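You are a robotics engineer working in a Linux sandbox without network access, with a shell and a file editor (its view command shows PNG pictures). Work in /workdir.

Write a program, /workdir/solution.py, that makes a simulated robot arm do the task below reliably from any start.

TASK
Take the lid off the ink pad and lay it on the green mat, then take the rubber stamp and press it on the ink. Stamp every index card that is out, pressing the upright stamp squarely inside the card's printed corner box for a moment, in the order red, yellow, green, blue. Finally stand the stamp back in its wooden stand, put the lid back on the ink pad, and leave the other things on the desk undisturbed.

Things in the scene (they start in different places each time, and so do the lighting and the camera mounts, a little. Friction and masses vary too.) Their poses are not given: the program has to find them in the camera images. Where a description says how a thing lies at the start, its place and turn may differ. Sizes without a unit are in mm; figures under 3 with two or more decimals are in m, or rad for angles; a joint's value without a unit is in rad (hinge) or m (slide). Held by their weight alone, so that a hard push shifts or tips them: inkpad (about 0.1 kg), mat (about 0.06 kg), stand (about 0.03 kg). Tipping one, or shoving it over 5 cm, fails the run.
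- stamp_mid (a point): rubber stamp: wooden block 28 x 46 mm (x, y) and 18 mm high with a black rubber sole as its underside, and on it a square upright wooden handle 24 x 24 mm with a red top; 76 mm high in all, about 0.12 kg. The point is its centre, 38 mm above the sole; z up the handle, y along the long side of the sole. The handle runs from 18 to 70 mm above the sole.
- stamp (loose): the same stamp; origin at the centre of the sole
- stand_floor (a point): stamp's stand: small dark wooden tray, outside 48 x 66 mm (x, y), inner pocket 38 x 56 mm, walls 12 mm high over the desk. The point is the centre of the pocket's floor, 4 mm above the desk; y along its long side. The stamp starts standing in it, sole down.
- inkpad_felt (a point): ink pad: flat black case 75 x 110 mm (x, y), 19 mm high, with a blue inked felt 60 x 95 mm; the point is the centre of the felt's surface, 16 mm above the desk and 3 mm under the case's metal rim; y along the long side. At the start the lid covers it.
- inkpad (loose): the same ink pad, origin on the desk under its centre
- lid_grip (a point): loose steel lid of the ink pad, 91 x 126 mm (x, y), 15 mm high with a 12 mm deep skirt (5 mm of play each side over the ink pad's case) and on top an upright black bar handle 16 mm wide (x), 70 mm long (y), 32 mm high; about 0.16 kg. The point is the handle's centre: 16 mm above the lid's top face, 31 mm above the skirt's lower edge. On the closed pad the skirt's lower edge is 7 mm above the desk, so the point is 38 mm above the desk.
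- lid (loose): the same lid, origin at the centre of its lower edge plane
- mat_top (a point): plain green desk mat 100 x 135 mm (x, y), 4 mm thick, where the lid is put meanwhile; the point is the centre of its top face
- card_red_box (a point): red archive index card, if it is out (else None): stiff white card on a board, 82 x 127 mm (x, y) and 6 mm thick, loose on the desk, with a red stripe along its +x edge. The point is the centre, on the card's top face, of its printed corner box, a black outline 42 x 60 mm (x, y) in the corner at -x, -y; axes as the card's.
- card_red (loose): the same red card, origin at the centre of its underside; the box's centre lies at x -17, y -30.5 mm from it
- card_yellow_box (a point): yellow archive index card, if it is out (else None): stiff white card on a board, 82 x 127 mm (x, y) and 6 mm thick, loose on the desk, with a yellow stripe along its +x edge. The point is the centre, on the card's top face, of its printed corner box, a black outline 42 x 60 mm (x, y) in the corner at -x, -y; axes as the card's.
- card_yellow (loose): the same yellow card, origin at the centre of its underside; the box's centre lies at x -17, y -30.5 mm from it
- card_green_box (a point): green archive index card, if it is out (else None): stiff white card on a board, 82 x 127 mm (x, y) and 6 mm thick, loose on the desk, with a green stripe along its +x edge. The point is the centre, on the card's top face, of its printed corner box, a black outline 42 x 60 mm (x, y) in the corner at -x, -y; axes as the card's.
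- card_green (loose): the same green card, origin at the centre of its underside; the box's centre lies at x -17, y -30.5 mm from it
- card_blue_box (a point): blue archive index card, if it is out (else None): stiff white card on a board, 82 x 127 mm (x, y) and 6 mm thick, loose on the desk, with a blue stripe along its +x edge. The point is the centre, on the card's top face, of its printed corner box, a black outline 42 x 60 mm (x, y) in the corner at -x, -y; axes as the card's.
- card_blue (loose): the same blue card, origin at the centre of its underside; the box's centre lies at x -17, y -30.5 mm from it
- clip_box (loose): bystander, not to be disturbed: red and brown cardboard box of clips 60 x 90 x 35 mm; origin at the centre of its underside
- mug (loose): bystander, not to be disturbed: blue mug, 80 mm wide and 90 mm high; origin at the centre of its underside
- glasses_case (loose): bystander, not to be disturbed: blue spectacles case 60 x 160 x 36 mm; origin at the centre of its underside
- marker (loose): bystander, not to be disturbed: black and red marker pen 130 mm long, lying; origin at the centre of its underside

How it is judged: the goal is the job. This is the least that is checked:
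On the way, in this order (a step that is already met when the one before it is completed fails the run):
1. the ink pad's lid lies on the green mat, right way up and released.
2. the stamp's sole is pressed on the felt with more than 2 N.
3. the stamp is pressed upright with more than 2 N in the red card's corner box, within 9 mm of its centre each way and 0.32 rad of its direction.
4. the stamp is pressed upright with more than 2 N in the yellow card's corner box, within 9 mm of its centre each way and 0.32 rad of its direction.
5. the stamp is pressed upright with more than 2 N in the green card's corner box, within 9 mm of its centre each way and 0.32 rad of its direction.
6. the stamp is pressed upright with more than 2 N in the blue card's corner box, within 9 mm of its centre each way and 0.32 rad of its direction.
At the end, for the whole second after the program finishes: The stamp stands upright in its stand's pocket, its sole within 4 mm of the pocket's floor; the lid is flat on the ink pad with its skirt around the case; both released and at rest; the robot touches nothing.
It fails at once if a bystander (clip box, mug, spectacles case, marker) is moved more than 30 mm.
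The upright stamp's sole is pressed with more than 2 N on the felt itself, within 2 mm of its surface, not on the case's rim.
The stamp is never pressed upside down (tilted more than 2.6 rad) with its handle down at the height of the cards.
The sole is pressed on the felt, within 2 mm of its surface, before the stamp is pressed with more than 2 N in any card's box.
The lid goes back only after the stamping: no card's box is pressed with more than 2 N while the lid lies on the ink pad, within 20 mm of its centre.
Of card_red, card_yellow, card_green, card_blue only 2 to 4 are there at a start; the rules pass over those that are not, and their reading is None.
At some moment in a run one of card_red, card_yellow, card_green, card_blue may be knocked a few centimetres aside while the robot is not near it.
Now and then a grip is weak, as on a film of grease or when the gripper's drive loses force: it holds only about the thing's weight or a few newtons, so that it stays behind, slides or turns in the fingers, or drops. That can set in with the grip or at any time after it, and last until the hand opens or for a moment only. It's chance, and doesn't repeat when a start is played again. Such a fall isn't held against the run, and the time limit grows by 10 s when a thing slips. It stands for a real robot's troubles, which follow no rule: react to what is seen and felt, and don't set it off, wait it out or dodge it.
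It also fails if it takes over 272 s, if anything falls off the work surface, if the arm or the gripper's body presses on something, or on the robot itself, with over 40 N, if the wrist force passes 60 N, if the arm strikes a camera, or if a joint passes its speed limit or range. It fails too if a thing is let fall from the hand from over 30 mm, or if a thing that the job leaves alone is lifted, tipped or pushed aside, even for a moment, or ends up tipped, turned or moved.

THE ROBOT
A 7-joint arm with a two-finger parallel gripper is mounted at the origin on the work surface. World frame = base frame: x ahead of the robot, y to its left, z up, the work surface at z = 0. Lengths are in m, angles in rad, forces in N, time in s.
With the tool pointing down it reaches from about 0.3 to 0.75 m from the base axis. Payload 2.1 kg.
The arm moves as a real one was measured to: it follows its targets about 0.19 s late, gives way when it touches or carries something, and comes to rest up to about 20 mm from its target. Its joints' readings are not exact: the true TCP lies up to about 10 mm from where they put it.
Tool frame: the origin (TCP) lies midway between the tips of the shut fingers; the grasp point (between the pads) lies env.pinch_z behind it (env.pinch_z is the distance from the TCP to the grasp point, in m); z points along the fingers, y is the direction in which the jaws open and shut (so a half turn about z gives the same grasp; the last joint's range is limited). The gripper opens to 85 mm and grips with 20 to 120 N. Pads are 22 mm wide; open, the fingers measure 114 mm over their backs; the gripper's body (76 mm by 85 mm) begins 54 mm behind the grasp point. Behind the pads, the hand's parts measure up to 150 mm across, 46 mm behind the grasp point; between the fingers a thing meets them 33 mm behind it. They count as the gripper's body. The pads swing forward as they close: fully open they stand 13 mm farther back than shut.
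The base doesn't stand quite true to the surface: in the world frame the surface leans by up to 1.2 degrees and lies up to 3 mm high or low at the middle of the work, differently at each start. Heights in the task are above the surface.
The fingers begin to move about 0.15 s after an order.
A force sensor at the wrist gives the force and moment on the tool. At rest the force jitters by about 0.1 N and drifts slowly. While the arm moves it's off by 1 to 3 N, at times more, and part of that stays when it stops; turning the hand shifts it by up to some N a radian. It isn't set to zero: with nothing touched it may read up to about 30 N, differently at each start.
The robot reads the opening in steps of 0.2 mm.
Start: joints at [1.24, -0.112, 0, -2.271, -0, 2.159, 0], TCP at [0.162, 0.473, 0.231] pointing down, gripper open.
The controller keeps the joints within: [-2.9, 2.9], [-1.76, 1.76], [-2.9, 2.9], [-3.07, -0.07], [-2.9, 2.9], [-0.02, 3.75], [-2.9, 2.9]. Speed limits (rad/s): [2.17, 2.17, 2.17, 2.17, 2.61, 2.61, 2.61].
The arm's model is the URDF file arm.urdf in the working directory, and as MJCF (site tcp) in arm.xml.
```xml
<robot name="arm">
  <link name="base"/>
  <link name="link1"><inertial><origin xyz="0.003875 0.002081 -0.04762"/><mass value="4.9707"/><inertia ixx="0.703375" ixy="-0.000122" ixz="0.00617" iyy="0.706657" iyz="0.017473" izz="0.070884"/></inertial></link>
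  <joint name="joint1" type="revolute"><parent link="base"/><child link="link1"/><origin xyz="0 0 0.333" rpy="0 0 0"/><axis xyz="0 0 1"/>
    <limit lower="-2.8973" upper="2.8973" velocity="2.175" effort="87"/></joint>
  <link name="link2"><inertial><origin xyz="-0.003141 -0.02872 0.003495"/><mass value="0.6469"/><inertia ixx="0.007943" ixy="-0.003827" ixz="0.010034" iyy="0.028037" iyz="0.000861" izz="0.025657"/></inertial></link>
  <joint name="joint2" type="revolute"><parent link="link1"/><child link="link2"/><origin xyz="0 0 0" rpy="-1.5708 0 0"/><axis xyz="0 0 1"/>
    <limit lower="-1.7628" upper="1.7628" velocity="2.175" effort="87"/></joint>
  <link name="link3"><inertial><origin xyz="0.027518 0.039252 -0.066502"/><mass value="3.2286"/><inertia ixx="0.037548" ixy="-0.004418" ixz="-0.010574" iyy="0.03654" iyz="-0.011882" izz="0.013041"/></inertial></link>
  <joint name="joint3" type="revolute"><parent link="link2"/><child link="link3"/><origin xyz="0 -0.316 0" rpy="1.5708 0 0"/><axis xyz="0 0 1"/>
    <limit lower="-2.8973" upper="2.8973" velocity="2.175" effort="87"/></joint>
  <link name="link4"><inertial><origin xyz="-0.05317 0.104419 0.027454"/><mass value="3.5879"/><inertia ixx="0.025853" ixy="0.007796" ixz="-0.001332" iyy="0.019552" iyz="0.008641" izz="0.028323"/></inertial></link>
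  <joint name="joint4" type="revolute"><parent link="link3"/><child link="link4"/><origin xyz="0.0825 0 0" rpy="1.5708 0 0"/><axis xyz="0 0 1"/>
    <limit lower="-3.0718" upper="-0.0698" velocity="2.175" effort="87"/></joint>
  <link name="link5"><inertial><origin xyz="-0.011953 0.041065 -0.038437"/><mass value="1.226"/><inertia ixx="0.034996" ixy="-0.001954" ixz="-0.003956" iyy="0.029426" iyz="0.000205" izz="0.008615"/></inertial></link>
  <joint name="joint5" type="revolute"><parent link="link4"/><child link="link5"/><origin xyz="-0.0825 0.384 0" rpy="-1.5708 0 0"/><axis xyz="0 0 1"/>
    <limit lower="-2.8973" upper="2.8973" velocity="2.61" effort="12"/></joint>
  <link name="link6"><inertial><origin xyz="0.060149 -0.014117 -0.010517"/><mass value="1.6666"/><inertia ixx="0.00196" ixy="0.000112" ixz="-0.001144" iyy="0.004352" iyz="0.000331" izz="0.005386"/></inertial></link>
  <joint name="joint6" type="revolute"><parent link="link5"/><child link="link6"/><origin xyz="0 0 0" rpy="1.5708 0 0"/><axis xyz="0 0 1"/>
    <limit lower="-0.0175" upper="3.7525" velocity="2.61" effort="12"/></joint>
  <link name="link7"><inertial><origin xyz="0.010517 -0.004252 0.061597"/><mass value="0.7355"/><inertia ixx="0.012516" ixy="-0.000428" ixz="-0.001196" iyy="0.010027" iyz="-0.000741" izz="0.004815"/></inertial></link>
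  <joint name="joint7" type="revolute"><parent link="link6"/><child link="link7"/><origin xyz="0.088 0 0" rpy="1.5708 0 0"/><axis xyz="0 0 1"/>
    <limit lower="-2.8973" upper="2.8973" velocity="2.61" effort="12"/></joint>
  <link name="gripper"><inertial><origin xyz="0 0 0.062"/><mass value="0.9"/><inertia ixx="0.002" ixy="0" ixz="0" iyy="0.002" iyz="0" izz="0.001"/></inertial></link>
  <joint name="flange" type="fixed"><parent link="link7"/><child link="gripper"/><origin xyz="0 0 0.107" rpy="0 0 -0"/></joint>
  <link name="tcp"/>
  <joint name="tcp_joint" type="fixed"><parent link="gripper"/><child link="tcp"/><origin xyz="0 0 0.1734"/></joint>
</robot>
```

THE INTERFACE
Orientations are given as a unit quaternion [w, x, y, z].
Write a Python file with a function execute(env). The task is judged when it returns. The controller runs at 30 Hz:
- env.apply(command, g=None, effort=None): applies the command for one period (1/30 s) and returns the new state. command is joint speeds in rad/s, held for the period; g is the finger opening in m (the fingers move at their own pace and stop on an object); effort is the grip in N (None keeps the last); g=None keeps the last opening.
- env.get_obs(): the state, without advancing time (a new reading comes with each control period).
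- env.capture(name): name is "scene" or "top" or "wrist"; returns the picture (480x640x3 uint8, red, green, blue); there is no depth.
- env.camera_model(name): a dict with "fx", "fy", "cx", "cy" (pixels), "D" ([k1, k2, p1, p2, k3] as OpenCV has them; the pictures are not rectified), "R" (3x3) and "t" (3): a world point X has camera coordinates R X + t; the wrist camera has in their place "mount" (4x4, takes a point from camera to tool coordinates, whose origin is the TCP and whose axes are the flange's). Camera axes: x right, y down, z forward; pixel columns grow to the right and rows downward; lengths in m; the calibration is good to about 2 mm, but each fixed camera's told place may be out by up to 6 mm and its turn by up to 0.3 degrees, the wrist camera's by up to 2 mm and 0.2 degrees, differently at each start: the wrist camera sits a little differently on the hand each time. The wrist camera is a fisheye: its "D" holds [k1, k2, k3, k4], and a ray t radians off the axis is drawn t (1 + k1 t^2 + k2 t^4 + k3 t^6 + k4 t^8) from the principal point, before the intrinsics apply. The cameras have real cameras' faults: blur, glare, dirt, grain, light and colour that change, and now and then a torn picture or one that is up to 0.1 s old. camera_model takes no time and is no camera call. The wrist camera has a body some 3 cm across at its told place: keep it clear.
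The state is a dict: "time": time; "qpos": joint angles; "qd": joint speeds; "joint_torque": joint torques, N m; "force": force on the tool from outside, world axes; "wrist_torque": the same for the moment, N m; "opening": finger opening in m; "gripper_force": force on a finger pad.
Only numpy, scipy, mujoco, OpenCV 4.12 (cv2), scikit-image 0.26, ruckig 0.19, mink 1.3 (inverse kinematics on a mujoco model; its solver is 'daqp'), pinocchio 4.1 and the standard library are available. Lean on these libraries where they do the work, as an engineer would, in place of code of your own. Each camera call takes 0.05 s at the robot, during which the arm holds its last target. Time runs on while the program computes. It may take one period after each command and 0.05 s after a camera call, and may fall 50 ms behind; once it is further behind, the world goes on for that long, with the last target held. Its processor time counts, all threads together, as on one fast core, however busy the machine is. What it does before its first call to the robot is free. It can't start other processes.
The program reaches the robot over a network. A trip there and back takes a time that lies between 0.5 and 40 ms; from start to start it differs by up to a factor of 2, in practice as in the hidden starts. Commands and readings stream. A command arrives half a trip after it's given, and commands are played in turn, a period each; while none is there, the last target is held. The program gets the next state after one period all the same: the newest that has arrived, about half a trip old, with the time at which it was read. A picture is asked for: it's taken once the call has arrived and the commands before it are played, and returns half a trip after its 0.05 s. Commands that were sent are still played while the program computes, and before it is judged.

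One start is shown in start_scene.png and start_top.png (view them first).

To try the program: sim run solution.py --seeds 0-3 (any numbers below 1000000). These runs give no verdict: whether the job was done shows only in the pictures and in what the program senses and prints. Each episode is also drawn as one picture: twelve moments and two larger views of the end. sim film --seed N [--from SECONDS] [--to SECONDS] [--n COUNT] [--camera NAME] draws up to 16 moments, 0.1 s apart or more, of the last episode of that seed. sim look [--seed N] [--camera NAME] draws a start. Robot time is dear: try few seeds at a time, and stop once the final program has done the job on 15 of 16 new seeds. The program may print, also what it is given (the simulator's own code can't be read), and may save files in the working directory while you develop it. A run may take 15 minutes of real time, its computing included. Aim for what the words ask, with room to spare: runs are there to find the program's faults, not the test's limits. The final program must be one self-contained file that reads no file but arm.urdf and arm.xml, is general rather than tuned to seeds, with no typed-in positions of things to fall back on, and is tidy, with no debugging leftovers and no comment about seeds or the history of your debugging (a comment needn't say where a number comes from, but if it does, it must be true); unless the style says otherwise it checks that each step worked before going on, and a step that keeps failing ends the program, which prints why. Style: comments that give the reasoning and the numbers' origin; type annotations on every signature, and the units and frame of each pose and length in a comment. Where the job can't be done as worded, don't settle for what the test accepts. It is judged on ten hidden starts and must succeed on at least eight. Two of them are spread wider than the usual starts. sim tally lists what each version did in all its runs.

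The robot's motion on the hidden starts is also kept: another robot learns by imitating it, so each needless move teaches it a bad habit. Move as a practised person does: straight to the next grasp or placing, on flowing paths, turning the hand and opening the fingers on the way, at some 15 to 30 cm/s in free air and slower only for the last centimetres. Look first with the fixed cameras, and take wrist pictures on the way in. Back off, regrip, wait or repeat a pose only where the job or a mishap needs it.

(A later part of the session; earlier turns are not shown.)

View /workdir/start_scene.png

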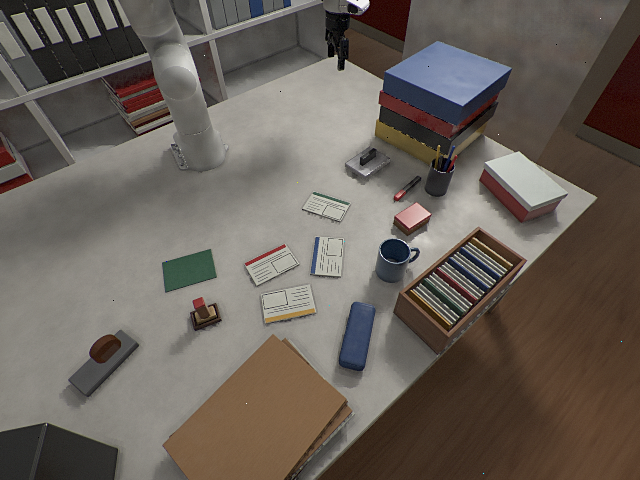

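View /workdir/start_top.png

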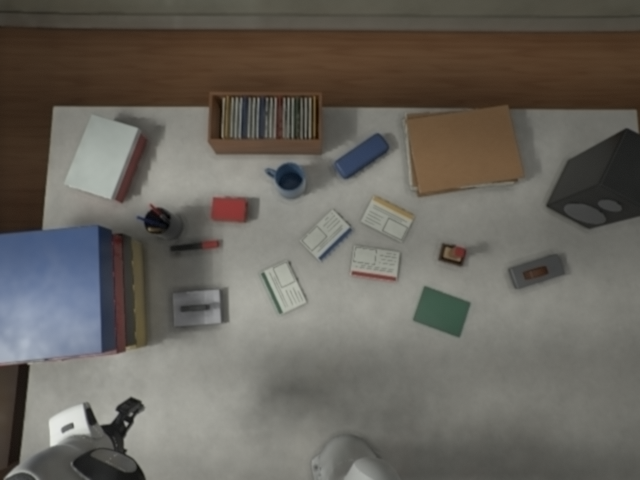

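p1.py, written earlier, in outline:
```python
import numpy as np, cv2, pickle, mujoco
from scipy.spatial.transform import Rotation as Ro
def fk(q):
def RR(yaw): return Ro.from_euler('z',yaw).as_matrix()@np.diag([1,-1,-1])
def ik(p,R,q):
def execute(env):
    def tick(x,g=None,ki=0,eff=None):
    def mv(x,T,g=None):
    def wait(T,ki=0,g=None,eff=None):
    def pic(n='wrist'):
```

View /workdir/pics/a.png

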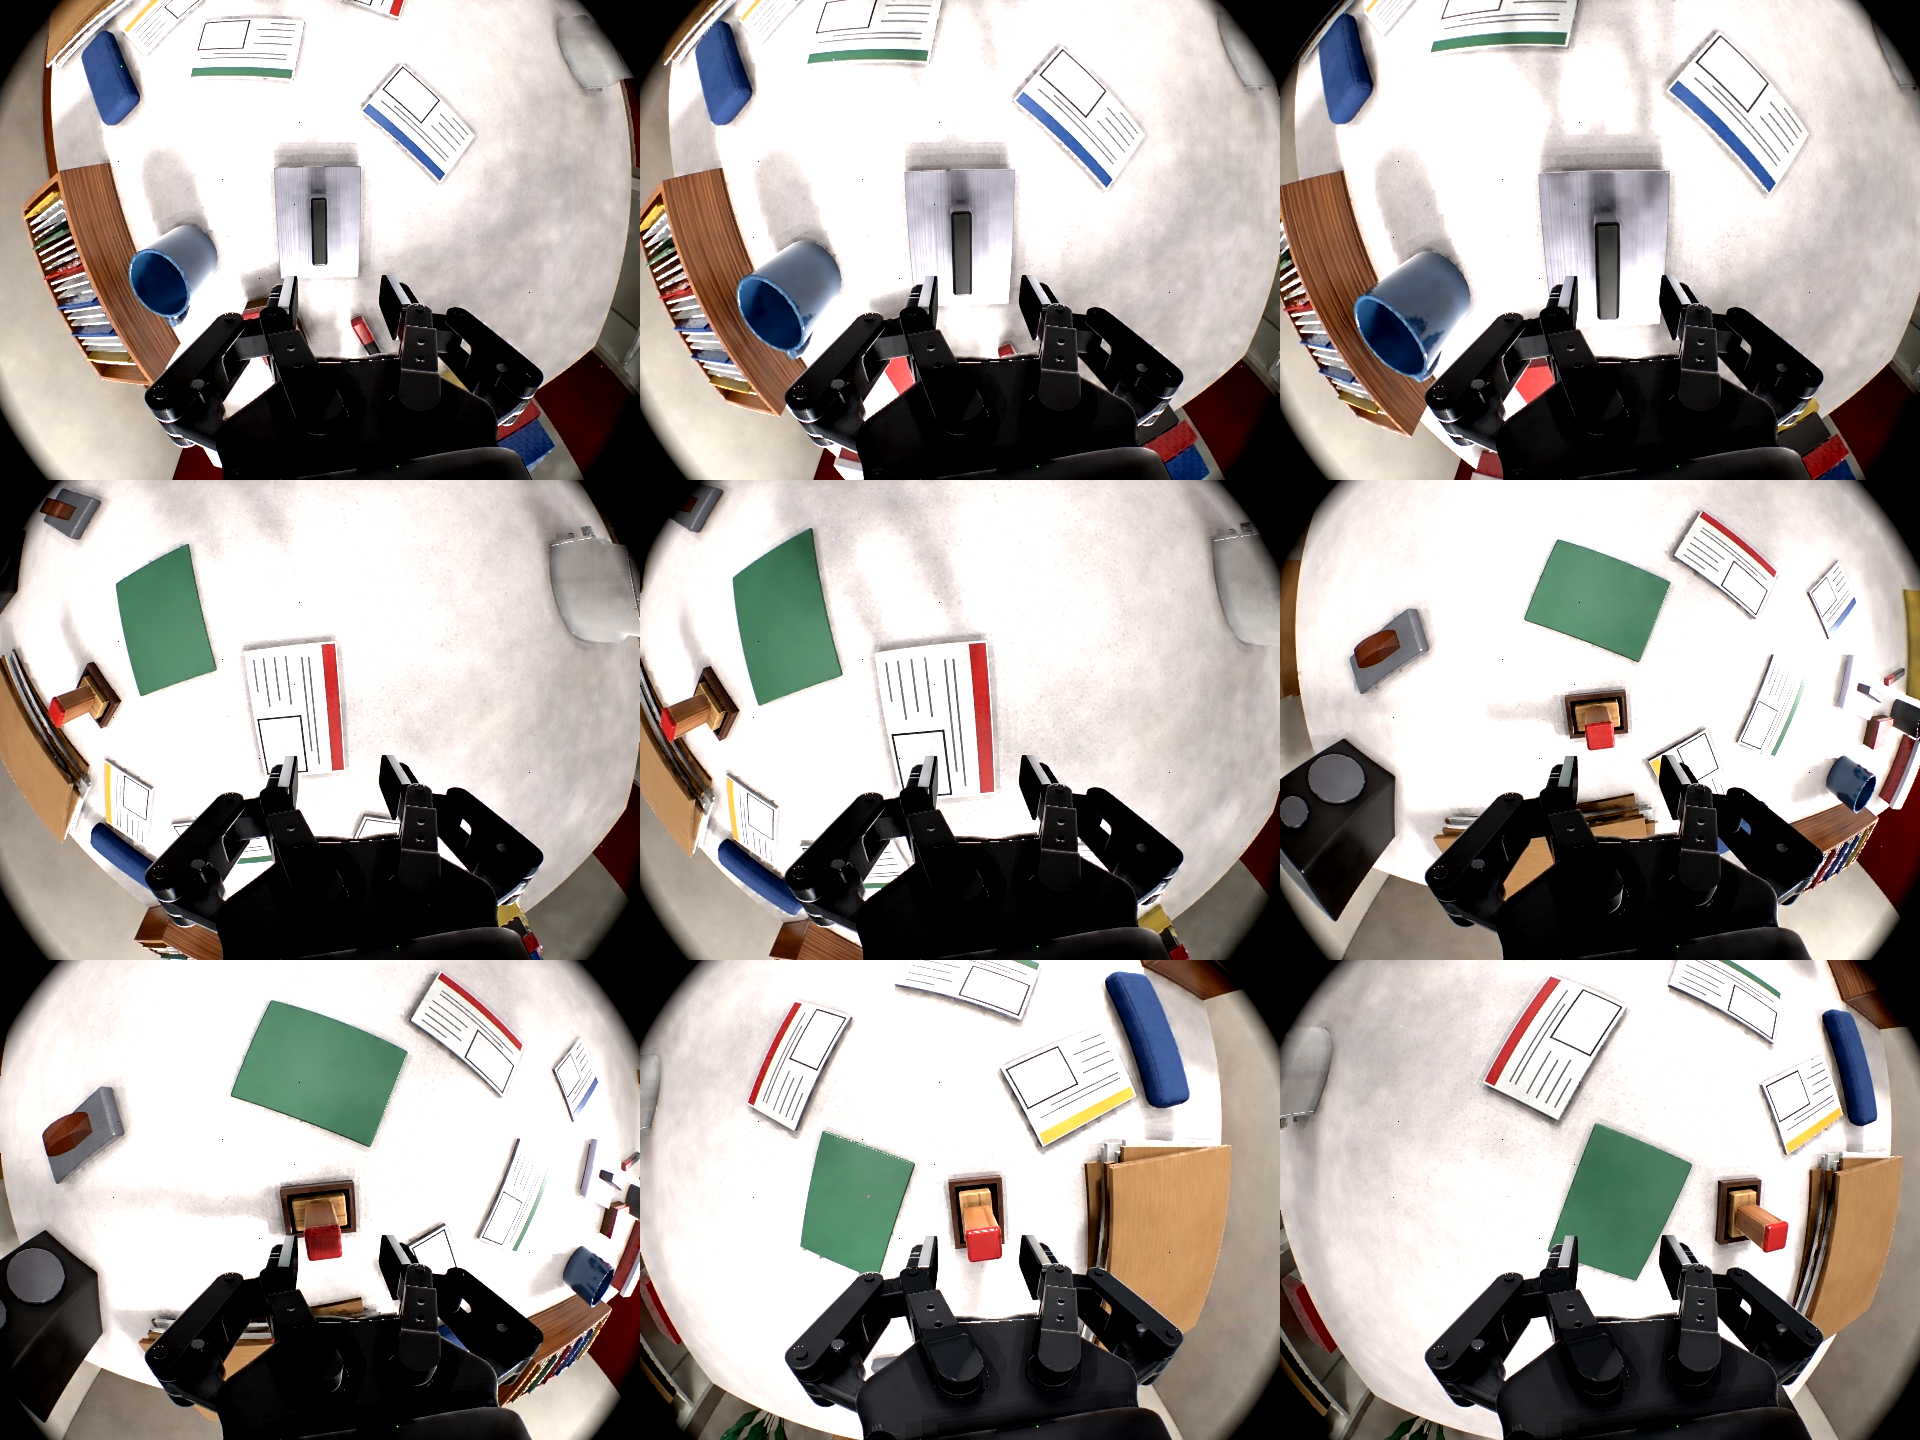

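```bash
cd /workdir; cat > idf.py <<'E'
from p1 import *
np.set_printoptions(linewidth=200,suppress=True,precision=3)
L,P,C=pickle.load(open('p1.pkl','rb'))
L=[l for l in L if l['time']<34]
t=np.array([l['time'] for l in L]);q=np.array([l['qpos'] for l in L]);qd=np.array([l['qd'] for l in L]);c=np.array([l['cmd'] for l in L]);tau=np.array([l['joint_torque'] for l in L])
print(np.unique(np.diff(t).round(3),return_counts=True))
G=[];Js=[]
for a in q:
    d.qpos[:]=a;d.qvel[:]=0;mujoco.mj_forward(m,d);G.append(d.qfrc_bias.copy());J=np.zeros((6,7)); mujoco.mj_jacSite(m,d,J[:3],J[3:],0);Js.append(J)
G=np.array(G);Js=np.array(Js)
for k in range(0,90,6): print(t[k],(tau-G)[k],qd[k])
for dl in (0,1,2,3):
  e=np.roll(c,dl,0)-q
  for j in (0,1,3,5,6):
    mk=(np.abs(qd[:,j])>0.015); mk[:5]=0
    qdd=np.gradient(qd[:,j],t)
    A=np.c_[qd[:,j],np.sign(qd[:,j]),np.ones(len(t)),qdd][mk]
    w=np.linalg.lstsq(A,e[mk,j],rcond=None)[0]; print(dl,j,w.round(4),(A@w-e[mk,j]).std().round(4))
E
python idf.py
```

```text
(array([0.033, 0.083, 0.092]), array([993,   7,   3]))
0.0333 [-0.273 -0.947 -0.301  1.225  0.032  0.328  0.027] [ 0.002  0.    -0.001  0.     0.001  0.     0.001]
0.2333 [-0.664 -1.42  -0.55   1.018 -0.014  0.777  0.041] [ 0.002  0.    -0.002 -0.007  0.    -0.002 -0.   ]
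0.4333 [-1.764 -1.686 -1.438  0.913 -0.218  0.917 -0.39 ] [-0.07  -0.002 -0.001 -0.021 -0.002  0.001 -0.019]
0.6333 [-2.264 -2.132 -1.98   0.838 -0.269  0.98  -0.397] [-0.247  0.002 -0.002 -0.06  -0.002  0.046 -0.263]
0.8333 [-2.202 -2.412 -1.912  0.87  -0.319  0.984 -0.379] [-0.429 -0.004 -0.014 -0.094  0.001  0.086 -0.488]
1.0333 [-1.922 -1.48  -1.642  1.034 -0.298  1.005 -0.415] [-0.59   0.004 -0.016 -0.087 -0.002  0.107 -0.666]
1.2333 [-1.419  0.112 -1.208  1.089 -0.288  1.    -0.376] [-0.683  0.081 -0.009  0.004  0.002  0.124 -0.776]
1.4333 [-0.83  -0.177 -0.74   3.076 -0.257  1.021 -0.36 ] [-0.68   0.236 -0.004  0.117  0.002  0.13  -0.776]
1.6333 [-0.42  -0.491 -0.338  2.833 -0.228  1.012 -0.359] [-0.588  0.381  0.002  0.34   0.001  0.046 -0.684]
1.8333 [ 0.029 -0.925  0.218  2.576 -0.208  0.874 -0.344] [-0.454  0.426 -0.001  0.433  0.002 -0.001 -0.535]
2.0333 [ 0.377 -1.427  0.671  2.489 -0.167  0.435 -0.34 ] [-0.306  0.376 -0.001  0.398 -0.003  0.002 -0.365]
2.2333 [ 0.572 -1.769  0.971  2.465 -0.134  0.051 -0.349] [-0.163  0.261 -0.001  0.287  0.001 -0.001 -0.205]
2.4333 [ 0.32  -1.77   0.964  2.506 -0.106 -0.21  -0.331] [-0.052  0.125 -0.     0.142  0.003 -0.001 -0.074]
2.6333 [-0.175 -1.456  0.634  2.614 -0.118 -0.247 -0.361] [ 0.002  0.026  0.     0.037 -0.002 -0.009 -0.007]
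2.8333 [-0.164 -1.138  0.666  2.598 -0.135 -0.209 -0.384] [-0.001  0.002 -0.001  0.007 -0.002 -0.004 -0.001]
0 0 [ 0.172  0.006 -0.003  0.016] 0.0033
0 1 [ 0.247  0.014 -0.01   0.026] 0.0101
0 3 [ 0.248  0.015 -0.003  0.022] 0.0119
0 5 [ 0.195  0.022 -0.005  0.017] 0.0053
0 6 [0.191 0.016 0.001 0.013] 0.0037
1 0 [ 0.14   0.006 -0.003  0.011] 0.0031
1 1 [ 0.22   0.013 -0.01   0.019] 0.0093
1 3 [ 0.219  0.015 -0.003  0.015] 0.0111
1 5 [ 0.17   0.022 -0.005  0.012] 0.0048
1 6 [0.159 0.016 0.    0.007] 0.0038
2 0 [ 0.108  0.006 -0.002  0.007] 0.0031
2 1 [ 0.192  0.013 -0.01   0.013] 0.0088
2 3 [ 0.188  0.015 -0.003  0.009] 0.0107
2 5 [ 0.142  0.021 -0.004  0.007] 0.0044
2 6 [ 0.127  0.015 -0.     0.002] 0.0039
3 0 [ 0.076  0.006 -0.002  0.004] 0.0031
3 1 [ 0.163  0.013 -0.01   0.008] 0.0085
3 3 [ 0.156  0.014 -0.003  0.004] 0.0104
3 5 [ 0.113  0.021 -0.004  0.003] 0.0042
3 6 [ 0.094  0.015 -0.    -0.002] 0.004
```

```bash
cd /workdir; cat >> idf.py <<'E'
print('----')
from scipy.optimize import least_squares
from scipy.signal import savgol_filter
qdd=savgol_filter(qd,7,2,deriv=1,delta=1/30,axis=0)
Ms=[]
for a in q:
    d.qpos[:]=a;mujoco.mj_forward(m,d);M=np.zeros((7,7))
    for j in range(7): mujoco.mj_mulM(m,d,M[j],np.eye(7)[j])
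    Ms.append(M)
Ms=np.array(Ms)
Kq=np.array([40,30,50,25,35,25,10.]);Kqd=np.array([4,6,5,5,3,2,1.])
mk=np.abs(qd)>0.02; mk[:5]=0
for dl in (0,1,2,3):
  e=np.roll(c,dl,0)-q
  def res(p):
    Kx=np.repeat(p[:2],3);Kd=np.repeat(p[2:4],3)
    u=np.einsum('nij,i,nik,nk->nj',Js,Kx,Js,e)+p[4]*Kq*e-np.einsum('nij,i,nik,nk->nj',Js,Kd,Js,qd)-p[5]*Kqd*qd
    return (u-np.einsum('nij,nj->ni',Ms,qdd)-p[6:13]*np.sign(qd)-p[13:20])[mk]
  r=least_squares(res,np.r_[400,15,37,2,1,1,np.zeros(14)]); print(dl,r.x,r.fun.std())
print(mk.sum(0))
E
python idf.py | sed -n '/----/,$p'
```

```text
----
0 [ 162.827    5.607   26.559    1.213    0.471    0.702    0.35     0.247  797.217    0.33   -41.015    0.354    0.207   -0.05    -0.386 -796.719    0.156   -0.       0.013   -0.01 ] 0.2482538325421856
1 [ 203.463   10.059   26.245    1.803    0.689    0.906    0.412    0.38   814.75     0.432  -57.27     0.516    0.288   -0.034   -0.527 -813.993    0.191   -0.       0.003   -0.036] 0.24547676643470978
2 [ 246.429   15.328   22.782    2.193    1.039    1.174    0.492    0.574  306.612    0.591   11.002    0.744    0.387   -0.022   -0.707 -305.468    0.216    0.      -0.018   -0.067] 0.2659328910715542
3 [ 268.82    16.957   15.287    1.788    1.347    1.262    0.524    0.74   300.391    0.753  -26.516    0.866    0.412    0.025   -0.818 -298.96     0.205   -0.      -0.039   -0.078] 0.33555458219771506
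[212 447   6 435   0 454 285]
```

```bash
cd /workdir; cat > sur.py <<'E'
import numpy as np, mujoco, collections
Kq=np.array([40,30,50,25,35,25,10.]);Kqd=np.array([4,6,5,5,3,2,1.])
class Sur:
    def __init__(s,q0,p,delay=1):
        s.m=mujoco.MjModel.from_xml_path('arm.xml'); s.m.opt.gravity[:]=0; s.m.opt.timestep=1/240; s.m.opt.integrator=3
        s.m.dof_frictionloss[:]=np.abs(p[6:13]); s.m.dof_damping[:]=abs(p[5])*Kqd; s.m.dof_solimp[:,:2]=[.99,.999]; s.m.dof_solref[:,0]=0.009
        s.d=mujoco.MjData(s.m); s.d.qpos[:]=q0; s.p=p; s.f=q0.copy(); s.buf=collections.deque([q0.copy()]*delay); s.J=np.zeros((6,7)); mujoco.mj_forward(s.m,s.d); s.ext=np.zeros(3)
    def step(s,c,n=8):
        s.buf.append(c.copy()); c=s.buf.popleft(); p=s.p; d=s.d; J=s.J
        mujoco.mj_jacSite(s.m,d,J[:3],J[3:],0)
        Kp=J.T@(np.repeat(p[:2],3)[:,None]*J)+np.diag(p[4]*Kq); Kd=J.T@(np.repeat(p[2:4],3)[:,None]*J)
        b=np.array([0,p[13],0,p[14],0,p[15],0])+J[:3].T@s.ext
        for i in range(n):
            s.f+=(c-s.f)*min(1,1/240/abs(p[16]))
            d.qfrc_applied[:]=Kp@(s.f-d.qpos)-Kd@d.qvel+b; mujoco.mj_step(s.m,d)
        return d.qpos.copy()
if __name__=='__main__':
    import pickle; from scipy.optimize import least_squares
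    np.set_printoptions(linewidth=200,suppress=True,precision=3)
    L=[l for l in pickle.load(open('p1.pkl','rb'))[0] if l['time']<34]
    q=np.array([l['qpos'] for l in L])
    for dl in (0,1):
        def res(p):
            s=Sur(q[0],p,dl); return (np.array([s.step(l['cmd']) for l in L])-q).ravel()*1e3
        p0=np.array([400,15,37,2,1,1,.6,.8,.6,.9,.5,.8,.4,-.7,.3,.05,.02])
        r=least_squares(res,p0,x_scale=np.abs(p0),diff_step=.02,max_nfev=15); print(dl,list(r.x.round(3)),r.fun.reshape(-1,7).std(0))
E
time python sur.py
```

```text
0 [np.float64(296.56), np.float64(15.021), np.float64(17.504), np.float64(1.651), np.float64(1.239), np.float64(1.159), np.float64(1.032), np.float64(1.066), np.float64(0.8), np.float64(0.742), np.float64(0.879), np.float64(0.775), np.float64(0.392), np.float64(0.834), np.float64(-0.317), np.float64(-0.003), np.float64(0.115)] [1.907 1.849 1.37  2.25  0.293 2.239 2.549]
1 [np.float64(362.388), np.float64(23.904), np.float64(18.281), np.float64(2.434), np.float64(1.516), np.float64(1.403), np.float64(1.249), np.float64(1.31), np.float64(1.025), np.float64(0.903), np.float64(-2.718), np.float64(0.984), np.float64(0.543), np.float64(1.064), np.float64(-0.415), np.float64(-0.025), np.float64(0.086)] [1.888 1.601 1.237 2.009 0.39  2.179 1.305]

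real	1m19.452s
user	1m25.379s
sys	0m0.196s
```

```bash
cd /workdir; cat > tune.py <<'E'
from sur import *; from p1 import fk,ik,RR; import itertools
np.set_printoptions(linewidth=200,suppress=True,precision=2)
P=np.array([362,24,18.3,2.43,1.516,1.403,1.25,1.31,1.02,.9,1.0,.98,.54,1.06,-.415,-.025,.086])
h=np.pi/2
W=[([.565,.225,.12,h],2.4,.1),([.565,.225,.03,h],1,.6),([.565,.225,.1,h],.7,0),([.42,-.1,.1,.7],1.8,0),([.423,-.102,.04,.7],1,.6),([.42,-.1,.1,.7],.7,0),([.62,-.2,.1,-.7],1.5,0),([.618,-.2,.04,-.7],1,1.5)]
q=np.array([1.24,-0.112,0,-2.271,0,2.159,0]);x=np.r_[fk(q)[0],1.24];Q=[q,q];X=[x,x];ends=[]
for w,T,H in W:
    n=int(T*30)
    for i in range(1,n+1+int(H*30)):
        s=min(1,i/n);y=x+(w-x)*(10*s**3-15*s**4+6*s**5);q=ik(y[:3],RR(y[3]),q);Q.append(q);X.append(y)
        if i==n and H>.5: ends.append(len(Q))
    x=np.array(w)
Q=np.array(Q);X=np.array(X);V=np.gradient(Q,axis=0)*30;A=np.gradient(V,axis=0)*30
FR=np.array([.006,.012,.006,.014,.01,.02,.015])
def run(kp,ki,kd,a,b,f,dl,sc=1):
    p=P.copy();p[6:13]*=sc
    s=Sur(Q[0],p,dl);q=Q[0].copy();qd=q*0;I=np.zeros(7);E=[]
    for k in range(len(Q)):
        e=Q[k]-q;I+=ki/30*np.clip(e,-.01,.01)
        c=Q[k]+a*V[k]+b*A[k]+f*FR*np.tanh((V[k]+.12*A[k])/.02)+kp*e+kd*(V[k]-qd)+I
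        E.append(fk(q)[0]-X[k,:3]); q=s.step(c);qd=s.d.qvel+np.random.randn(7)*.002
    E=np.array(E)*1e3;n=np.linalg.norm(E,axis=1)
    return n.max(),n.mean(),np.mean([n[e-10:e+15].mean() for e in ends]),n[-20:].max()
R=[]
for g in itertools.product((1,2,3),(0,2,4),(0,.15,.3),(.2,.24),(.015,.025),(.7,1)):
    r=np.array([run(*g,1,.7),run(*g,2,1.3)]);R.append((r[:,2].sum()+r[:,1].sum(),g,r.ravel()))
for r in sorted(R,key=lambda r:r[0])[:15]:print(r)
print([r for r in R if r[1][0]==2 and r[1][2]==.15 and r[1][3:]==(.2,.025,1)])
E
time python tune.py
```

```text
(np.float64(12.265179280811225), (1, 0, 0.15, 0.2, 0.025, 0.7), array([10.49,  3.14,  1.11,  0.39, 17.62,  5.71,  2.31,  1.22]))
(np.float64(12.477790905534034), (1, 4, 0.15, 0.24, 0.025, 0.7), array([15.98,  3.64,  2.06,  1.27, 21.86,  5.04,  1.74,  1.19]))
(np.float64(12.561807741709504), (1, 0, 0.15, 0.2, 0.025, 1), array([11.72,  3.45,  1.41,  0.47, 17.94,  5.67,  2.03,  0.71]))
(np.float64(12.925547900433044), (1, 0, 0.15, 0.24, 0.025, 0.7), array([13.57,  3.85,  2.  ,  0.83, 19.67,  4.95,  2.11,  1.55]))
(np.float64(13.075308338704357), (1, 2, 0.15, 0.24, 0.025, 0.7), array([16.03,  3.81,  2.32,  1.35, 20.97,  4.9 ,  2.04,  2.59]))
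(np.float64(13.428359682643276), (1, 0, 0.15, 0.2, 0.015, 0.7), array([12.38,  3.49,  1.99,  1.  , 20.49,  5.92,  2.03,  1.67]))
(np.float64(13.627921846277491), (1, 2, 0.15, 0.2, 0.015, 0.7), array([12.36,  3.45,  1.81,  0.91, 19.3 ,  5.94,  2.42,  2.38]))
(np.float64(13.647918440759309), (1, 0, 0.15, 0.24, 0.025, 1), array([15.29,  4.18,  2.15,  0.59, 21.28,  5.14,  2.18,  1.41]))
(np.float64(13.648557580718323), (1, 2, 0.15, 0.2, 0.025, 0.7), array([11.27,  3.32,  2.07,  1.07, 18.68,  5.62,  2.64,  1.92]))
(np.float64(13.663193465642092), (1, 4, 0.15, 0.2, 0.015, 0.7), array([13.46,  3.47,  1.8 ,  0.32, 19.95,  6.12,  2.28,  1.81]))
(np.float64(13.71864518575607), (1, 4, 0.15, 0.2, 0.025, 0.7), array([11.47,  3.13,  1.83,  0.51, 18.76,  5.85,  2.9 ,  5.96]))
(np.float64(13.721187981626777), (1, 4, 0.15, 0.24, 0.025, 1), array([17.86,  4.03,  2.76,  0.78, 23.55,  5.13,  1.8 ,  1.09]))
(np.float64(13.922175764697295), (1, 4, 0.15, 0.2, 0.015, 1), array([15.29,  3.72,  2.25,  0.94, 20.91,  5.94,  2.01,  1.51]))
(np.float64(13.925874325226218), (1, 4, 0.15, 0.24, 0.015, 0.7), array([17.65,  3.99,  2.48,  0.93, 23.68,  5.53,  1.92,  1.08]))
(np.float64(14.094165687305246), (1, 2, 0.15, 0.2, 0.025, 1), array([13.45,  3.59,  2.36,  1.31, 18.22,  5.7 ,  2.44,  2.03]))
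[(np.float64(1476.0542536699559), (2, 0, 0.15, 0.2, 0.025, 1), array([  13.01,    3.26,    1.58,    1.52, 1666.18,  681.33,  789.88, 1638.94])), (np.float64(1444.24133055683), (2, 2, 0.15, 0.2, 0.025, 1), array([  14.08,    3.33,    1.94,    1.28, 1657.57,  673.29,  765.69, 1355.65])), (np.float64(1542.3306271877464), (2, 4, 0.15, 0.2, 0.025, 1), array([  14.96,    3.5 ,    2.06,    0.94, 1699.3 ,  691.73,  845.04, 1640.79]))]
WARNING: Nan, Inf or huge value in QACC at DOF 3. The simulation is unstable. Time = 4.2417.

WARNING: Nan, Inf or huge value in QACC at DOF 0. The simulation is unstable. Time = 9.9208.

WARNING: Nan, Inf or huge value in QACC at DOF 1. The simulation is unstable. Time = 6.5875.

WARNING: Nan, Inf or huge value in QACC at DOF 0. The simulation is unstable. Time = 10.7000.

WARNING: Nan, Inf or huge value in QACC at DOF 0. The simulation is unstable. Time = 4.8875.

WARNING: Nan, Inf or huge value in QACC at DOF 0. The simulation is unstable. Time = 10.8167.

WARNING: Nan, Inf or huge value in QACC at DOF 1. The simulation is unstable. Time = 3.8542.

WARNING: Nan, Inf or huge value in QACC at DOF 4. The simulation is unstable. Time = 6.7583.

WARNING: Nan, Inf or huge value in QACC at DOF 1. The simulation is unstable. Time = 6.3000.

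WARNING: Nan, Inf or huge value in QACC at DOF 2. The simulation is unstable. Time = 9.6125.

WARNING: Nan, Inf or huge value in QACC at DOF 1. The simulation is unstable. Time = 10.3083.

WARNING: Nan, Inf or huge value in QACC at DOF 0. The simulation is unstable. Time = 10.4208.

WARNING: Nan, Inf or huge value in QACC at DOF 3. The simulation is unstable. Time = 9.2167.

WARNING: Nan, Inf or huge value in QACC at DOF 0. The simulation is unstable. Time = 5.7708.

WARNING: Nan, Inf or huge value in QACC at DOF 0. The simulation is unstable. Time = 5.3542.

WARNING: Nan, Inf or huge value in QACC at DOF 0. The simulation is unstable. Time = 6.0458.

WARNING: Nan, Inf or huge value in QACC at DOF 1. The simulation is unstable. Time = 12.7042.

WARNING: Nan, Inf or huge value in QACC at DOF 0. The simulation is unstable. Time = 9.2917.

WARNING: Nan, Inf or huge value in QACC at DOF 0. The simulation is unstable. Time = 7.9667.

WARNING: Nan, Inf or huge value in QACC at DOF 3. The simulation is unstable. Time = 5.6042.

WARNING: Nan, Inf or huge value in QACC at DOF 0. The simulation is unstable. Time = 4.5042.

WARNING: Nan, Inf or huge value in QACC at DOF 0. The simulation is unstable. Time = 10.9583.

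WARNING: Nan, Inf or huge value in QACC at DOF 0. The simulation is unstable. Time = 7.7667.

WARNING: Nan, Inf or huge value in QACC at DOF 0. The simulation is unstable. Time = 4.4292.

WARNING: Nan, Inf or huge value in QACC at DOF 3. The simulation is unstable. Time = 7.5500.

WARNING: Nan, Inf or huge value in QACC at DOF 0. The simulation is unstable. Time = 7.6125.

WARNING: Nan, Inf or huge value in QACC at DOF 0. The simulation is unstable. Time = 6.5500.

WARNING: Nan, Inf or huge value in QACC at DOF 1. The simulation is unstable. Time = 3.7000.

WARNING: Nan, Inf or huge value in QACC at DOF 0. The simulation is unstable. Time = 9.0458.

WARNING: Nan, Inf or huge value in QACC at DOF 0. The simulation is unstable. Time = 4.0750.

WARNING: Nan, Inf or huge value in QACC at DOF 0. The simulation is unstable. Time = 7.1042.

WARNING: Nan, Inf or huge value in QACC at DOF 0. The simulation is unstable. Time = 3.0667.

WARNING: Nan, Inf or huge value in QACC at DOF 0. The simulation is unstable. Time = 6.9208.

WARNING: Nan, Inf or huge value in QACC at DOF 0. The simulation is unstable. Time = 3.8208.

WARNING: Nan, Inf or huge value in QACC at DOF 0. The simulation is unstable. Time = 9.1917.

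WARNING: Nan, Inf or huge value in QACC at DOF 1. The simulation is unstable. Time = 7.6167.

WARNING: Nan, Inf or huge value in QACC at DOF 5. The simulation is unstable. Time = 9.1208.

WARNING: Nan, Inf or huge value in QACC at DOF 0. The simulation is unstable. Time = 6.6750.

WARNING: Nan, Inf or huge value in QACC at DOF 0. The simulation is unstable. Time = 6.7500.

WARNING: Nan, Inf or huge value in QACC at DOF 0. The simulation is unstable. Time = 10.9875.

WARNING: Nan, Inf or huge value in QACC at DOF 0. The simulation is unstable. Time = 9.5375.

WARNING: Nan, Inf or huge value in QACC at DOF 0. The simulation is unstable. Time = 7.0667.

WARNING: Nan, Inf or huge value in QACC at DOF 0. The simulation is unstable. Time = 7.0583.

WARNING: Nan, Inf or huge value in QACC at DOF 0. The simulation is unstable. Time = 2.9917.

WARNING: Nan, Inf or huge value in QACC at DOF 0. The simulation is unstable. Time = 7.8875.

WARNING: Nan, Inf or huge value in QACC at DOF 0. The simulation is unstable. Time = 5.0792.

WARNING: Nan, Inf or huge value in QACC at DOF 0. The simulation is unstable. Time = 6.3042.

WARNING: Nan, Inf or huge value in QACC at DOF 0. The simulation is unstable. Time = 4.4875.

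WARNING: Nan, Inf or huge value in QACC at DOF 1. The simulation is unstable. Time = 11.9708.

WARNING: Nan, Inf or huge value in QACC at DOF 0. The simulation is unstable. Time = 5.7292.

WARNING: Nan, Inf or huge value in QACC at DOF 0. The simulation is unstable. Time = 7.9833.

WARNING: Nan, Inf or huge value in QACC at DOF 0. The simulation is unstable. Time = 3.0542.

WARNING: Nan, Inf or huge value in QACC at DOF 0. The simulation is unstable. Time = 9.3667.

WARNING: Nan, Inf or huge value in QACC at DOF 0. The simulation is unstable. Time = 11.4292.

WARNING: Nan, Inf or huge value in QACC at DOF 0. The simulation is unstable. Time = 8.8417.

WARNING: Nan, Inf or huge value in QACC at DOF 1. The simulation is unstable. Time = 5.6667.

WARNING: Nan, Inf or huge value in QACC at DOF 0. The simulation is unstable. Time = 7.0250.

WARNING: Nan, Inf or huge value in QACC at DOF 1. The simulation is unstable. Time = 4.0458.

WARNING: Nan, Inf or huge value in QACC at DOF 2. The simulation is unstable. Time = 6.3708.

WARNING: Nan, Inf or huge value in QACC at DOF 0. The simulation is unstable. Time = 7.9792.

WARNING: Nan, Inf or huge value in QACC at DOF 1. The simulation is unstable. Time = 7.9333.

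WARNING: Nan, Inf or huge value in QACC at DOF 0. The simulation is unstable. Time = 3.5375.

WARNING: Nan, Inf or huge value in QACC at DOF 0. The simulation is unstable. Time = 8.1083.

WARNING: Nan, Inf or huge value in QACC at DOF 4. The simulation is unstable. Time = 5.1958.

WARNING: Nan, Inf or huge value in QACC at DOF 0. The simulation is unstable. Time = 7.9625.

WARNING: Nan, Inf or huge value in QACC at DOF 0. The simulation is unstable. Time = 11.0958.

WARNING: Nan, Inf or huge value in QACC at DOF 5. The simulation is unstable. Time = 7.3500.

WARNING: Nan, Inf or huge value in QACC at DOF 0. The simulation is unstable. Time = 9.2000.

WARNING: Nan, Inf or huge value in QACC at DOF 1. The simulation is unstable. Time = 6.2458.

WARNING: Nan, Inf or huge value in QACC at DOF 0. The simulation is unstable. Time = 3.2250.

WARNING: Nan, Inf or huge value in QACC at DOF 0. The simulation is unstable. Time = 5.7792.

WARNING: Nan, Inf or huge value in QACC at DOF 0. The simulation is unstable. Time = 4.9125.

WARNING: Nan, Inf or huge value in QACC at DOF 0. The simulation is unstable. Time = 4.9458.

WARNING: Nan, Inf or huge value in QACC at DOF 4. The simulation is unstable. Time = 4.3333.

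WARNING: Nan, Inf or huge value in QACC at DOF 0. The simulation is unstable. Time = 6.3958.

WARNING: Nan, Inf or huge value in QACC at DOF 0. The simulation is unstable. Time = 3.9708.

WARNING: Nan, Inf or huge value in QACC at DOF 4. The simulation is unstable. Time = 2.8708.

WARNING: Nan, Inf or huge value in QACC at DOF 0. The simulation is unstable. Time = 3.8250.

WARNING: Nan, Inf or huge value in QACC at DOF 0. The simulation is unstable. Time = 5.5167.

WARNING: Nan, Inf or huge value in QACC at DOF 0. The simulation is unstable. Time = 4.0875.

WARNING: Nan, Inf or huge value in QACC at DOF 0. The simulation is unstable. Time = 4.0792.

WARNING: Nan, Inf or huge value in QACC at DOF 0. The simulation is unstable. Time = 3.7792.

WARNING: Nan, Inf or huge value in QACC at DOF 0. The simulation is unstable. Time = 4.9542.

WARNING: Nan, Inf or huge value in QACC at DOF 0. The simulation is unstable. Time = 3.9708.

WARNING: Nan, Inf or huge value in QACC at DOF 1. The simulation is unstable. Time = 3.1708.

WARNING: Nan, Inf or huge value in QACC at DOF 0. The simulation is unstable. Time = 6.5375.

WARNING: Nan, Inf or huge value in QACC at DOF 0. The simulation is unstable. Time = 5.4083.

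WARNING: Nan, Inf or huge value in QACC at DOF 0. The simulation is unstable. Time = 3.7125.

WARNING: Nan, Inf or huge value in QACC at DOF 0. The simulation is unstable. Time = 5.8292.

WARNING: Nan, Inf or huge value in QACC at DOF 0. The simulation is unstable. Time = 5.9417.

WARNING: Nan, Inf or huge value in QACC at DOF 2. The simulation is unstable. Time = 2.5708.

WARNING: Nan, Inf or huge value in QACC at DOF 2. The simulation is unstable. Time = 7.2125.

WARNING: Nan, Inf or huge value in QACC at DOF 0. The simulation is unstable. Time = 5.5500.

WARNING: Nan, Inf or huge value in QACC at DOF 0. The simulation is unstable. Time = 3.2125.

WARNING: Nan, Inf or huge value in QACC at DOF 0. The simulation is unstable. Time = 7.8917.

WARNING: Nan, Inf or huge value in QACC at DOF 5. The simulation is unstable. Time = 10.2417.

WARNING: Nan, Inf or huge value in QACC at DOF 0. The simulation is unstable. Time = 3.2875.

WARNING: Nan, Inf or huge value in QACC at DOF 0. The simulation is unstable. Time = 3.3167.

WARNING: Nan, Inf or huge value in QACC at DOF 0. The simulation is unstable. Time = 3.3958.

WARNING: Nan, Inf or huge value in QACC at DOF 0. The simulation is unstable. Time = 3.7250.

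WARNING: Nan, Inf or huge value in QACC at DOF 0. The simulation is unstable. Time = 4.5208.

WARNING: Nan, Inf or huge value in QACC at DOF 0. The simulation is unstable. Time = 2.5000.

WARNING: Nan, Inf or huge value in QACC at DOF 0. The simulation is unstable. Time = 4.4417.

WARNING: Nan, Inf or huge value in QACC at DOF 0. The simulation is unstable. Time = 2.5792.

WARNING: Nan, Inf or huge value in QACC at DOF 0. The simulation is unstable. Time = 4.9417.

WARNING: Nan, Inf or huge value in QACC at DOF 0. The simulation is unstable. Time = 3.7708.

WARNING: Nan, Inf or huge value in QACC at DOF 1. The simulation is unstable. Time = 3.2333.

WARNING: Nan, Inf or huge value in QACC at DOF 0. The simulation is unstable. Time = 2.5375.

WARNING: Nan, Inf or huge value in QACC at DOF 0. The simulation is unstable. Time = 3.5917.

WARNING: Nan, Inf or huge value in QACC at DOF 0. The simulation is unstable. Time = 2.8250.

WARNING: Nan, Inf or huge value in QACC at DOF 0. The simulation is unstable. Time = 7.1333.

WARNING: Nan, Inf or huge value in QACC at DOF 0. The simulation is unstable. Time = 3.3667.

WARNING: Nan, Inf or huge value in QACC at DOF 5. The simulation is unstable. Time = 12.9292.

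WARNING: Nan, Inf or huge value in QACC at DOF 0. The simulation is unstable. Time = 3.9917.

WARNING: Nan, Inf or huge value in QACC at DOF 0. The simulation is unstable. Time = 12.6542.

WARNING: Nan, Inf or huge value in QACC at DOF 3. The simulation is unstable. Time = 12.5417.

WARNING: Nan, Inf or huge value in QACC at DOF 3. The simulation is unstable. Time = 4.9375.

WARNING: Nan, Inf or huge value in QACC at DOF 2. The simulation is unstable. Time = 6.4792.

WARNING: Nan, Inf or huge value in QACC at DOF 0. The simulation is unstable. Time = 6.7375.

WARNING: Nan, Inf or huge value in QACC at DOF 0. The simulation is unstable. Time = 4.9583.

WARNING: Nan, Inf or huge value in QACC at DOF 0. The simulation is unstable. Time = 3.2125.

WARNING: Nan, Inf or huge value in QACC at DOF 0. The simulation is unstable. Time = 2.7417.

WARNING: Nan, Inf or huge value in QACC at DOF 1. The simulation is unstable. Time = 3.6292.

WARNING: Nan, Inf or huge value in QACC at DOF 0. The simulation is unstable. Time = 2.4042.

WARNING: Nan, Inf or huge value in QACC at DOF 0. The simulation is unstable. Time = 3.4792.

WARNING: Nan, Inf or huge value in QACC at DOF 0. The simulation is unstable. Time = 5.9125.

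WARNING: Nan, Inf or huge value in QACC at DOF 0. The simulation is unstable. Time = 4.5292.

WARNING: Nan, Inf or huge value in QACC at DOF 0. The simulation is unstable. Time = 2.5167.

WARNING: Nan, Inf or huge value in QACC at DOF 0. The simulation is unstable. Time = 4.3667.

WARNING: Nan, Inf or huge value in QACC at DOF 0. The simulation is unstable. Time = 5.0667.

WARNING: Nan, Inf or huge value in QACC at DOF 0. The simulation is unstable. Time = 3.9750.

WARNING: Nan, Inf or huge value in QACC at DOF 0. The simulation is unstable. Time = 3.7500.

WARNING: Nan, Inf or huge value in QACC at DOF 0. The simulation is unstable. Time = 5.4500.

WARNING: Nan, Inf or huge value in QACC at DOF 0. The simulation is unstable. Time = 2.6625.


real	1m30.929s
user	1m30.964s
sys	0m0.324s
```

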